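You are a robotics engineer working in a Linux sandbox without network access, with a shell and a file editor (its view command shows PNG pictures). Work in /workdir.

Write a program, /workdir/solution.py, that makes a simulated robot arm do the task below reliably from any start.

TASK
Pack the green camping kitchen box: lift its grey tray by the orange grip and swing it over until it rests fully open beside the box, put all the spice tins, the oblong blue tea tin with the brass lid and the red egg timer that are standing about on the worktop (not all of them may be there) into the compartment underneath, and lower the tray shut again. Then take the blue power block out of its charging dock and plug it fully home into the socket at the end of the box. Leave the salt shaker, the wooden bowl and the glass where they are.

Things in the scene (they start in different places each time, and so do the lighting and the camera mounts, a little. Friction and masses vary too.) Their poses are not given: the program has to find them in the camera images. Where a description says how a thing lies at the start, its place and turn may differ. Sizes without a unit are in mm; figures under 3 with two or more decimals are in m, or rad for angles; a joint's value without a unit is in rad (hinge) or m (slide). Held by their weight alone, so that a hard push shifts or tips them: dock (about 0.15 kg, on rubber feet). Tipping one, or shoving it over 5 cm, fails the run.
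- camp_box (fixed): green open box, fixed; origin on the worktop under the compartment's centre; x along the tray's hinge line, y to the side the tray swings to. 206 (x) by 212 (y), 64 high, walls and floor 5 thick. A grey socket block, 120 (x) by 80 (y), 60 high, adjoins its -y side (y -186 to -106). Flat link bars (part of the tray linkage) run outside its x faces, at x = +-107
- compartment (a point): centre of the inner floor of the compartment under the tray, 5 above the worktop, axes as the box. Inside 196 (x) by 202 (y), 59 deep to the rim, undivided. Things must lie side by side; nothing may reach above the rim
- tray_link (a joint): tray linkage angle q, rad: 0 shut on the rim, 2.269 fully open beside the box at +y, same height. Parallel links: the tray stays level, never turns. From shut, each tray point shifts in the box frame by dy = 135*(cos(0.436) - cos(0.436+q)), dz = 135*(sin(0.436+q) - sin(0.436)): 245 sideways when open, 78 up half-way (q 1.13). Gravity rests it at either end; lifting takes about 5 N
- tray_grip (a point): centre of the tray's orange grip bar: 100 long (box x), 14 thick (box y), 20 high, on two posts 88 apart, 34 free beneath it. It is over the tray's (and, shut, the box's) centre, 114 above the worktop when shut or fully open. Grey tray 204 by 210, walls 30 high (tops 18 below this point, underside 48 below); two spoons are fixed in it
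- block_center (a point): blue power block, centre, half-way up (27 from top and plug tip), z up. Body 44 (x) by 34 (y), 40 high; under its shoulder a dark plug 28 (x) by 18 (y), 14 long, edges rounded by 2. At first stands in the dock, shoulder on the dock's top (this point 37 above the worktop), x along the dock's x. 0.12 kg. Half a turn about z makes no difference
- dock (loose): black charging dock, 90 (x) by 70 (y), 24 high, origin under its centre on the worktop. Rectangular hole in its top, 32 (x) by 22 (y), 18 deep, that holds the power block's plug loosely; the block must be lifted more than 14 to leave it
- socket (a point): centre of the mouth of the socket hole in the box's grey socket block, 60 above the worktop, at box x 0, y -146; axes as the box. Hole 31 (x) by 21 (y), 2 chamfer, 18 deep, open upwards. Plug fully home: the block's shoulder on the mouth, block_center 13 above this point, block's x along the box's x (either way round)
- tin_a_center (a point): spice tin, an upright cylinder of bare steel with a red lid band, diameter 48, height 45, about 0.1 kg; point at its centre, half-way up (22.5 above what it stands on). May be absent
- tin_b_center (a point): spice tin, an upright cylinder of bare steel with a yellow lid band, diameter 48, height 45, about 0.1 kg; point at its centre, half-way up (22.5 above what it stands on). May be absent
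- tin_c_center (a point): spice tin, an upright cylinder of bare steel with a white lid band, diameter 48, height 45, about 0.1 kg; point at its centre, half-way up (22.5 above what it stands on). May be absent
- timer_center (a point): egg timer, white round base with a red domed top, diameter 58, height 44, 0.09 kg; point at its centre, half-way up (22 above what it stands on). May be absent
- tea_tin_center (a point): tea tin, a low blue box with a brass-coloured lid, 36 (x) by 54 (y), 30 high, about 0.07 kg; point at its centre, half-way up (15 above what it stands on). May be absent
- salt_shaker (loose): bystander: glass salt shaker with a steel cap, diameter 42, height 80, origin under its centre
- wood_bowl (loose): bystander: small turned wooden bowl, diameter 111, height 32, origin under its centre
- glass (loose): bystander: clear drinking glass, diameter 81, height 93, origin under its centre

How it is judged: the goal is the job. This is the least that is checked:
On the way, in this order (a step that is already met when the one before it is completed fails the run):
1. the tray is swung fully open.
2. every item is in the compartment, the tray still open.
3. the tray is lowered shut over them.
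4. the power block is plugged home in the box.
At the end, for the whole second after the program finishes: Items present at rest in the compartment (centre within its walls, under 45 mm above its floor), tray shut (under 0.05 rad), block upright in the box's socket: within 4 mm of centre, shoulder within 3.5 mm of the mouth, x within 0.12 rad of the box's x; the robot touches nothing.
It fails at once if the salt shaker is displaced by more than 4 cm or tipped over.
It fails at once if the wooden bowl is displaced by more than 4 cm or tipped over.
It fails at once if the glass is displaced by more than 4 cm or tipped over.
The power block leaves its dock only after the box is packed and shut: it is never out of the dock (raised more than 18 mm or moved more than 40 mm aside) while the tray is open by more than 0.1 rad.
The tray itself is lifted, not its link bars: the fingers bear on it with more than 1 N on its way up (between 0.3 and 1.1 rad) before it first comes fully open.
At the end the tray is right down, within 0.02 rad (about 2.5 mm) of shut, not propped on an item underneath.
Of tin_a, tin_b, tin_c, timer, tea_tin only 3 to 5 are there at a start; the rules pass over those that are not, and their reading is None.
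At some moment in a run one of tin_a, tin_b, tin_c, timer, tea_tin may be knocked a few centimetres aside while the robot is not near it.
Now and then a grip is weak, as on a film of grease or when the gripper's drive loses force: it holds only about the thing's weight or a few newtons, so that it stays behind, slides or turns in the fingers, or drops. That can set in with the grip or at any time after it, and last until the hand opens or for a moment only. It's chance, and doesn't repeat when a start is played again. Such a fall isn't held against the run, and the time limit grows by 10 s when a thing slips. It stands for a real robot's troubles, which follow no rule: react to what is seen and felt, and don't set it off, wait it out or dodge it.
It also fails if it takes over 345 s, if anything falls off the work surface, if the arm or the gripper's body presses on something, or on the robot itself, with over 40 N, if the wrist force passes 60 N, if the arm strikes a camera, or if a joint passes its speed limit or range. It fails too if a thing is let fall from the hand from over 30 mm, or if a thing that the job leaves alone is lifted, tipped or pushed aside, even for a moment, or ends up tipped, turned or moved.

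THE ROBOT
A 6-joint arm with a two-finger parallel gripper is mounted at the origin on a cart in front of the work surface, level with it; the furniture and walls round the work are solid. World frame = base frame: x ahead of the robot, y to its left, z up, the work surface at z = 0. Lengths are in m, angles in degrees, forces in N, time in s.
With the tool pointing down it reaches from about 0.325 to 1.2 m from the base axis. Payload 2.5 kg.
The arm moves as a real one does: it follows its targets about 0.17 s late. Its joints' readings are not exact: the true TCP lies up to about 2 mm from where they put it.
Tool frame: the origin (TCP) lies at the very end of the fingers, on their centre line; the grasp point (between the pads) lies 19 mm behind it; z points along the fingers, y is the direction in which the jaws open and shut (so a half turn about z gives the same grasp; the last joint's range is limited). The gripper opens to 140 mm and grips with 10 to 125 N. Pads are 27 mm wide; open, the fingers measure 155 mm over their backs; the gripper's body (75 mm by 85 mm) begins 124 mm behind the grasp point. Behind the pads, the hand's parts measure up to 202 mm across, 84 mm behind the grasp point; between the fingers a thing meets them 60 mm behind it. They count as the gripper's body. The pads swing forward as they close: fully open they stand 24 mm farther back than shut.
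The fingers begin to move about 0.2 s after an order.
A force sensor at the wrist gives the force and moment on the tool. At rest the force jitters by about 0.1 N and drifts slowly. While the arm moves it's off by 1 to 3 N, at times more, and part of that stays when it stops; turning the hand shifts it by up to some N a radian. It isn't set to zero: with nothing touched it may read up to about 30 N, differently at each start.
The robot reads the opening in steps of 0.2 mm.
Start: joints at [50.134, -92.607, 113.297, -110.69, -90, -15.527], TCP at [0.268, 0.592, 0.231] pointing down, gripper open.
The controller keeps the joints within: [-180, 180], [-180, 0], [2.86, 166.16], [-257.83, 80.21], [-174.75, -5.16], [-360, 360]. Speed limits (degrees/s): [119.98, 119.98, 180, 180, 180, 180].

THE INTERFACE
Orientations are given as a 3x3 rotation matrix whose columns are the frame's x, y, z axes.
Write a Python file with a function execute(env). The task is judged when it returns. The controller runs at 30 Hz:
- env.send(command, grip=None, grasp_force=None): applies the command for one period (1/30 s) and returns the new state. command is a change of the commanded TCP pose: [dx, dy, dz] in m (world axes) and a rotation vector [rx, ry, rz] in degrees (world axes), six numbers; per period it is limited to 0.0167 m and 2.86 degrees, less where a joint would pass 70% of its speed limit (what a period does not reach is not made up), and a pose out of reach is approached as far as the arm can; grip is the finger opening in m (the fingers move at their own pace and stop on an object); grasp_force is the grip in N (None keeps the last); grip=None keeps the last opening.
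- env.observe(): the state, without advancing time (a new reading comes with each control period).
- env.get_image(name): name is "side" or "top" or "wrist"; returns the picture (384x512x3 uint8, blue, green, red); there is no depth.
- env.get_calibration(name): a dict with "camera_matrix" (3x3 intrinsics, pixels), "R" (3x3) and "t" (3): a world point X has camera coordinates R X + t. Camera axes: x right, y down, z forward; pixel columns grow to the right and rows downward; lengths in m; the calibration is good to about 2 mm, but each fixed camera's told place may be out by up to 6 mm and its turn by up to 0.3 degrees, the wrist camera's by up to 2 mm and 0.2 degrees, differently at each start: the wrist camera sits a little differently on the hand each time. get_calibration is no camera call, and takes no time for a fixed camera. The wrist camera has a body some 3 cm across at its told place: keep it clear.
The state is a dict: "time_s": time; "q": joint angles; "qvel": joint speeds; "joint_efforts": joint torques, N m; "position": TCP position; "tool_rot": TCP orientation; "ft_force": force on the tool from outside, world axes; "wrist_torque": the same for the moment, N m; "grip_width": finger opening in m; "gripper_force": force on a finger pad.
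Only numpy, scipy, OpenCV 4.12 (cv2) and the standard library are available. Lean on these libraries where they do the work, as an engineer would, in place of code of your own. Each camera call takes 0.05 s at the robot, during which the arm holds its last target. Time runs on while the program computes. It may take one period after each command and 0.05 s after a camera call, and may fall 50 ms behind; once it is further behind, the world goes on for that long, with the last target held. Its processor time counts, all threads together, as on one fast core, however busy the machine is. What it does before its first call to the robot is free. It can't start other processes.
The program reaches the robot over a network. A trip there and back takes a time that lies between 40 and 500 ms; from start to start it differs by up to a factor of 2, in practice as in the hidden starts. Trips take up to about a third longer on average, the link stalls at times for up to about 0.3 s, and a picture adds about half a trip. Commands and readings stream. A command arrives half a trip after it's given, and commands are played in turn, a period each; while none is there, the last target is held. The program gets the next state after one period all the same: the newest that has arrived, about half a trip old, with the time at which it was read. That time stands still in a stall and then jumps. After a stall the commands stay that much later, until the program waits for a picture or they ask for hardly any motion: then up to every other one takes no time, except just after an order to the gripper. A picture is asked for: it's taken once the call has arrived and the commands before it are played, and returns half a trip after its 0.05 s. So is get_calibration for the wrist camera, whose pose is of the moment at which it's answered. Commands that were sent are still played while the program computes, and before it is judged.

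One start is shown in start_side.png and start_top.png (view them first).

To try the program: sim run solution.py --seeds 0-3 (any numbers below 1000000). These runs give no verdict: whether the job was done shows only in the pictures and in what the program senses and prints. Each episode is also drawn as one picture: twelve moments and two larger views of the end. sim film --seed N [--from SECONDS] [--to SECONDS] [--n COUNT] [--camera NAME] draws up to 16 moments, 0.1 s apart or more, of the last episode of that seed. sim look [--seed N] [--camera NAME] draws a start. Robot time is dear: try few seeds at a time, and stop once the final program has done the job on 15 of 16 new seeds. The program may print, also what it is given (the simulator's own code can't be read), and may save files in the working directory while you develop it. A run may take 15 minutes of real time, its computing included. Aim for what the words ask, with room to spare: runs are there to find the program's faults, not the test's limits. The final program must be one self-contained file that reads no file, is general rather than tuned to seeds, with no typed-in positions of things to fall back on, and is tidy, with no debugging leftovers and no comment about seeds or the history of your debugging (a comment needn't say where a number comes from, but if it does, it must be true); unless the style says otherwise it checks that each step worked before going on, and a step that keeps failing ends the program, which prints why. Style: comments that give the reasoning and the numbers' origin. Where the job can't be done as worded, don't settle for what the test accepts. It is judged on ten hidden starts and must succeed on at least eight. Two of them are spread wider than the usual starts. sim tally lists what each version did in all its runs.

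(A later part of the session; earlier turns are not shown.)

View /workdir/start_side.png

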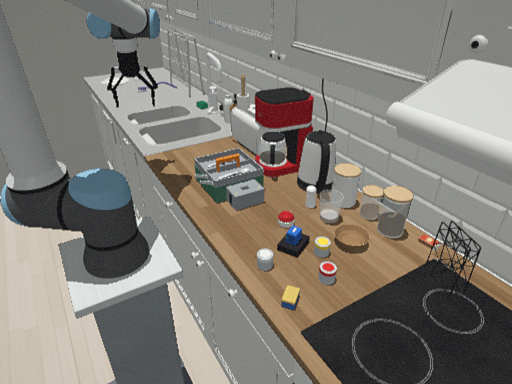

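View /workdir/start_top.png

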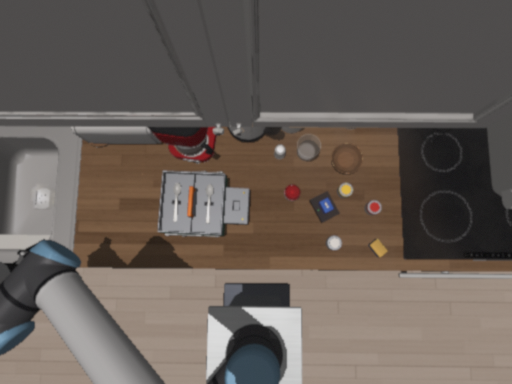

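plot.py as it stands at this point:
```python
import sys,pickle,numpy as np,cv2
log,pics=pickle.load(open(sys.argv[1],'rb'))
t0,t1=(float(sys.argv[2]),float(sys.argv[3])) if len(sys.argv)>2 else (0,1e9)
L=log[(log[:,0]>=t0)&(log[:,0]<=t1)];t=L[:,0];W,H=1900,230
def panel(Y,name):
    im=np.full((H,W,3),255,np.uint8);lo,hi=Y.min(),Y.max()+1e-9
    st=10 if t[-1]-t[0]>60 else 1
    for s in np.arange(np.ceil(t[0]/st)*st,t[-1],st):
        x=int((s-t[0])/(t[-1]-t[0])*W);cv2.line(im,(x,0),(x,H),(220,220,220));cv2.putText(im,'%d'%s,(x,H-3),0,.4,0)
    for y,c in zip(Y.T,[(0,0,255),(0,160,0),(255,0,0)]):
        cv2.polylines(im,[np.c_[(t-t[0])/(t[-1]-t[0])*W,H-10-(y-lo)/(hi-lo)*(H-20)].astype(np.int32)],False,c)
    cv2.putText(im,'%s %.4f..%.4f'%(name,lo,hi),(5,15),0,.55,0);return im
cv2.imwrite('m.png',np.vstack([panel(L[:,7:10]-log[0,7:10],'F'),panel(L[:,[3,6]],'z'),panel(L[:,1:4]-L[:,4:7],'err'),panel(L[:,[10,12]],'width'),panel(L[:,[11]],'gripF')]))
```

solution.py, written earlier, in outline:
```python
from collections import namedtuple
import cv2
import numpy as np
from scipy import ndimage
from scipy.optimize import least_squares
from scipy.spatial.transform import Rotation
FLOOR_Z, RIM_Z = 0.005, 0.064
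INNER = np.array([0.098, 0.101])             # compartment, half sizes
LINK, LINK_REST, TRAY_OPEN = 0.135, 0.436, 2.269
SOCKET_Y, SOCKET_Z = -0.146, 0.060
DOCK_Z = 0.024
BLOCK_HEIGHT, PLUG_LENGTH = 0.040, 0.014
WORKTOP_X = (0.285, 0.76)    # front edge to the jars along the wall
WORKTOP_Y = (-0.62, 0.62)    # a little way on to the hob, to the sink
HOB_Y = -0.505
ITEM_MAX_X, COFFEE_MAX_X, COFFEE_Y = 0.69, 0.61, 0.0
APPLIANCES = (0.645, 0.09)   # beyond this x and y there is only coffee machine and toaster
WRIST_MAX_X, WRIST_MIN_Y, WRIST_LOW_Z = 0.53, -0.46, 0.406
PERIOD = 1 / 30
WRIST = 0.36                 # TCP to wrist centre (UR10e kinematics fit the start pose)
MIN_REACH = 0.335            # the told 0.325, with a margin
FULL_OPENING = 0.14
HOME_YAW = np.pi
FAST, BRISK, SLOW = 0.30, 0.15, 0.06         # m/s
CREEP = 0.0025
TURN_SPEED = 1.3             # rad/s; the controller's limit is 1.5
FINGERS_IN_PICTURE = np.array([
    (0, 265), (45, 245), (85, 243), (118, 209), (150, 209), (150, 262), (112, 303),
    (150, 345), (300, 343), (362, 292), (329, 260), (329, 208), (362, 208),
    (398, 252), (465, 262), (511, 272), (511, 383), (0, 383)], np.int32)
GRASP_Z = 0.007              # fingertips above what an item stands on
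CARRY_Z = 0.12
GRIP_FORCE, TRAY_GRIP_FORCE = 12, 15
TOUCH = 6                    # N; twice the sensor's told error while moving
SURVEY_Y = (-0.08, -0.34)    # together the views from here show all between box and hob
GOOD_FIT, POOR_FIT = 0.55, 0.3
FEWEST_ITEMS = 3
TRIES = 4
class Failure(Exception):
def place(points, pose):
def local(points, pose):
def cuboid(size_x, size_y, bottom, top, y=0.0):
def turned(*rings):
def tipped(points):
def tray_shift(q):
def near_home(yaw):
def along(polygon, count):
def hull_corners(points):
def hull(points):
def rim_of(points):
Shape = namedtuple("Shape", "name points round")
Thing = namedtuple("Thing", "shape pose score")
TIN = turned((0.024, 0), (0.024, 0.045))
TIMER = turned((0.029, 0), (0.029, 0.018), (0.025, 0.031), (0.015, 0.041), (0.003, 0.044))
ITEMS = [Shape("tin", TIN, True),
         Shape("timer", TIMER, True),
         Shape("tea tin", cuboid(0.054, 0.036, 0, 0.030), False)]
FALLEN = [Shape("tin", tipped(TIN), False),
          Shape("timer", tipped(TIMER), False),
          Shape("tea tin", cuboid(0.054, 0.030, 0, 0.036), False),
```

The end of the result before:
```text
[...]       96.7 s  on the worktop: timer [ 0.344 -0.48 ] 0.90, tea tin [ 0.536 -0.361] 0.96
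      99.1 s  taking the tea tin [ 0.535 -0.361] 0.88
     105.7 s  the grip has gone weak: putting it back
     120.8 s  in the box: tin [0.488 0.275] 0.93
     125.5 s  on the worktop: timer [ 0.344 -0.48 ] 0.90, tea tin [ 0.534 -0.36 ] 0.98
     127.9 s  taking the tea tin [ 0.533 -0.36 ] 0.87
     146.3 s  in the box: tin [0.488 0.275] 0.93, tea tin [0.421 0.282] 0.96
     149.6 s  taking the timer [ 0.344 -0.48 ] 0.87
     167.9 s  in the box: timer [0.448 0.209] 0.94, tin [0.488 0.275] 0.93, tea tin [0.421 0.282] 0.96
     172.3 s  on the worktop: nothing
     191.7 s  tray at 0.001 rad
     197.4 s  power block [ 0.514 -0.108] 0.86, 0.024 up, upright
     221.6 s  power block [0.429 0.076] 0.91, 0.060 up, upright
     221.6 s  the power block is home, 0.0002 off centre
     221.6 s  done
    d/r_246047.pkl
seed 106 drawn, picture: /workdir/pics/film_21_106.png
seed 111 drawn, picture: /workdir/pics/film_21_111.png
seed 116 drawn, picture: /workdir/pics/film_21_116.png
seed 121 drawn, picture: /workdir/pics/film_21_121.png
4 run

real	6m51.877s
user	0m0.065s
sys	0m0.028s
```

```bash
cd /workdir; python3 plot.py d/r_257369.pkl 173 196; mv m.png ma.png; python3 plot.py d/r_246047.pkl 70 125; mv m.png mb.png
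cat > t6.py <<'E'
from solution import *
import pickle
cv2.imwrite('m.png',np.hstack([cv2.resize(cv2.imread(f),(1000,900),interpolation=cv2.INTER_AREA) for f in ['ma.png','mb.png']]))
def at(p,t): return min(p,key=lambda x:abs(x[2]['time_s']-t))
A=pickle.load(open('d/r_257369.pkl','rb'))[1];B=pickle.load(open('d/r_246047.pkl','rb'))[1]
print([round(x[2]['time_s']) for x in A])
g=lambda m:cv2.cvtColor(m.astype(np.uint8)*255,8)
r1=[];r2=[]
for p,t,k in [(A,144.5,'green'),(B,21.3,'warm'),(B,30,'not_wood'),(B,32.5,'not_wood')]:
    x=at(p,t);r1.append(x[0]);r2.append(g(getattr(View(*x[:2]),k)))
r3=[x[0] for x in A if 176<x[2]['time_s']<196][:4]
cv2.imwrite('m2.png',np.vstack([np.hstack(r) for r in (r1,r2,r3)]))
E
python3 t6.py
```

View /workdir/m.png

View /workdir/m2.png

```text
[0, 3, 5, 20, 22, 24, 27, 45, 48, 67, 70, 79, 82, 84, 102, 106, 123, 127, 145, 147, 150, 166, 168, 171, 173, 178, 181, 190, 193, 195, 199, 202, 212, 214, 216]
```

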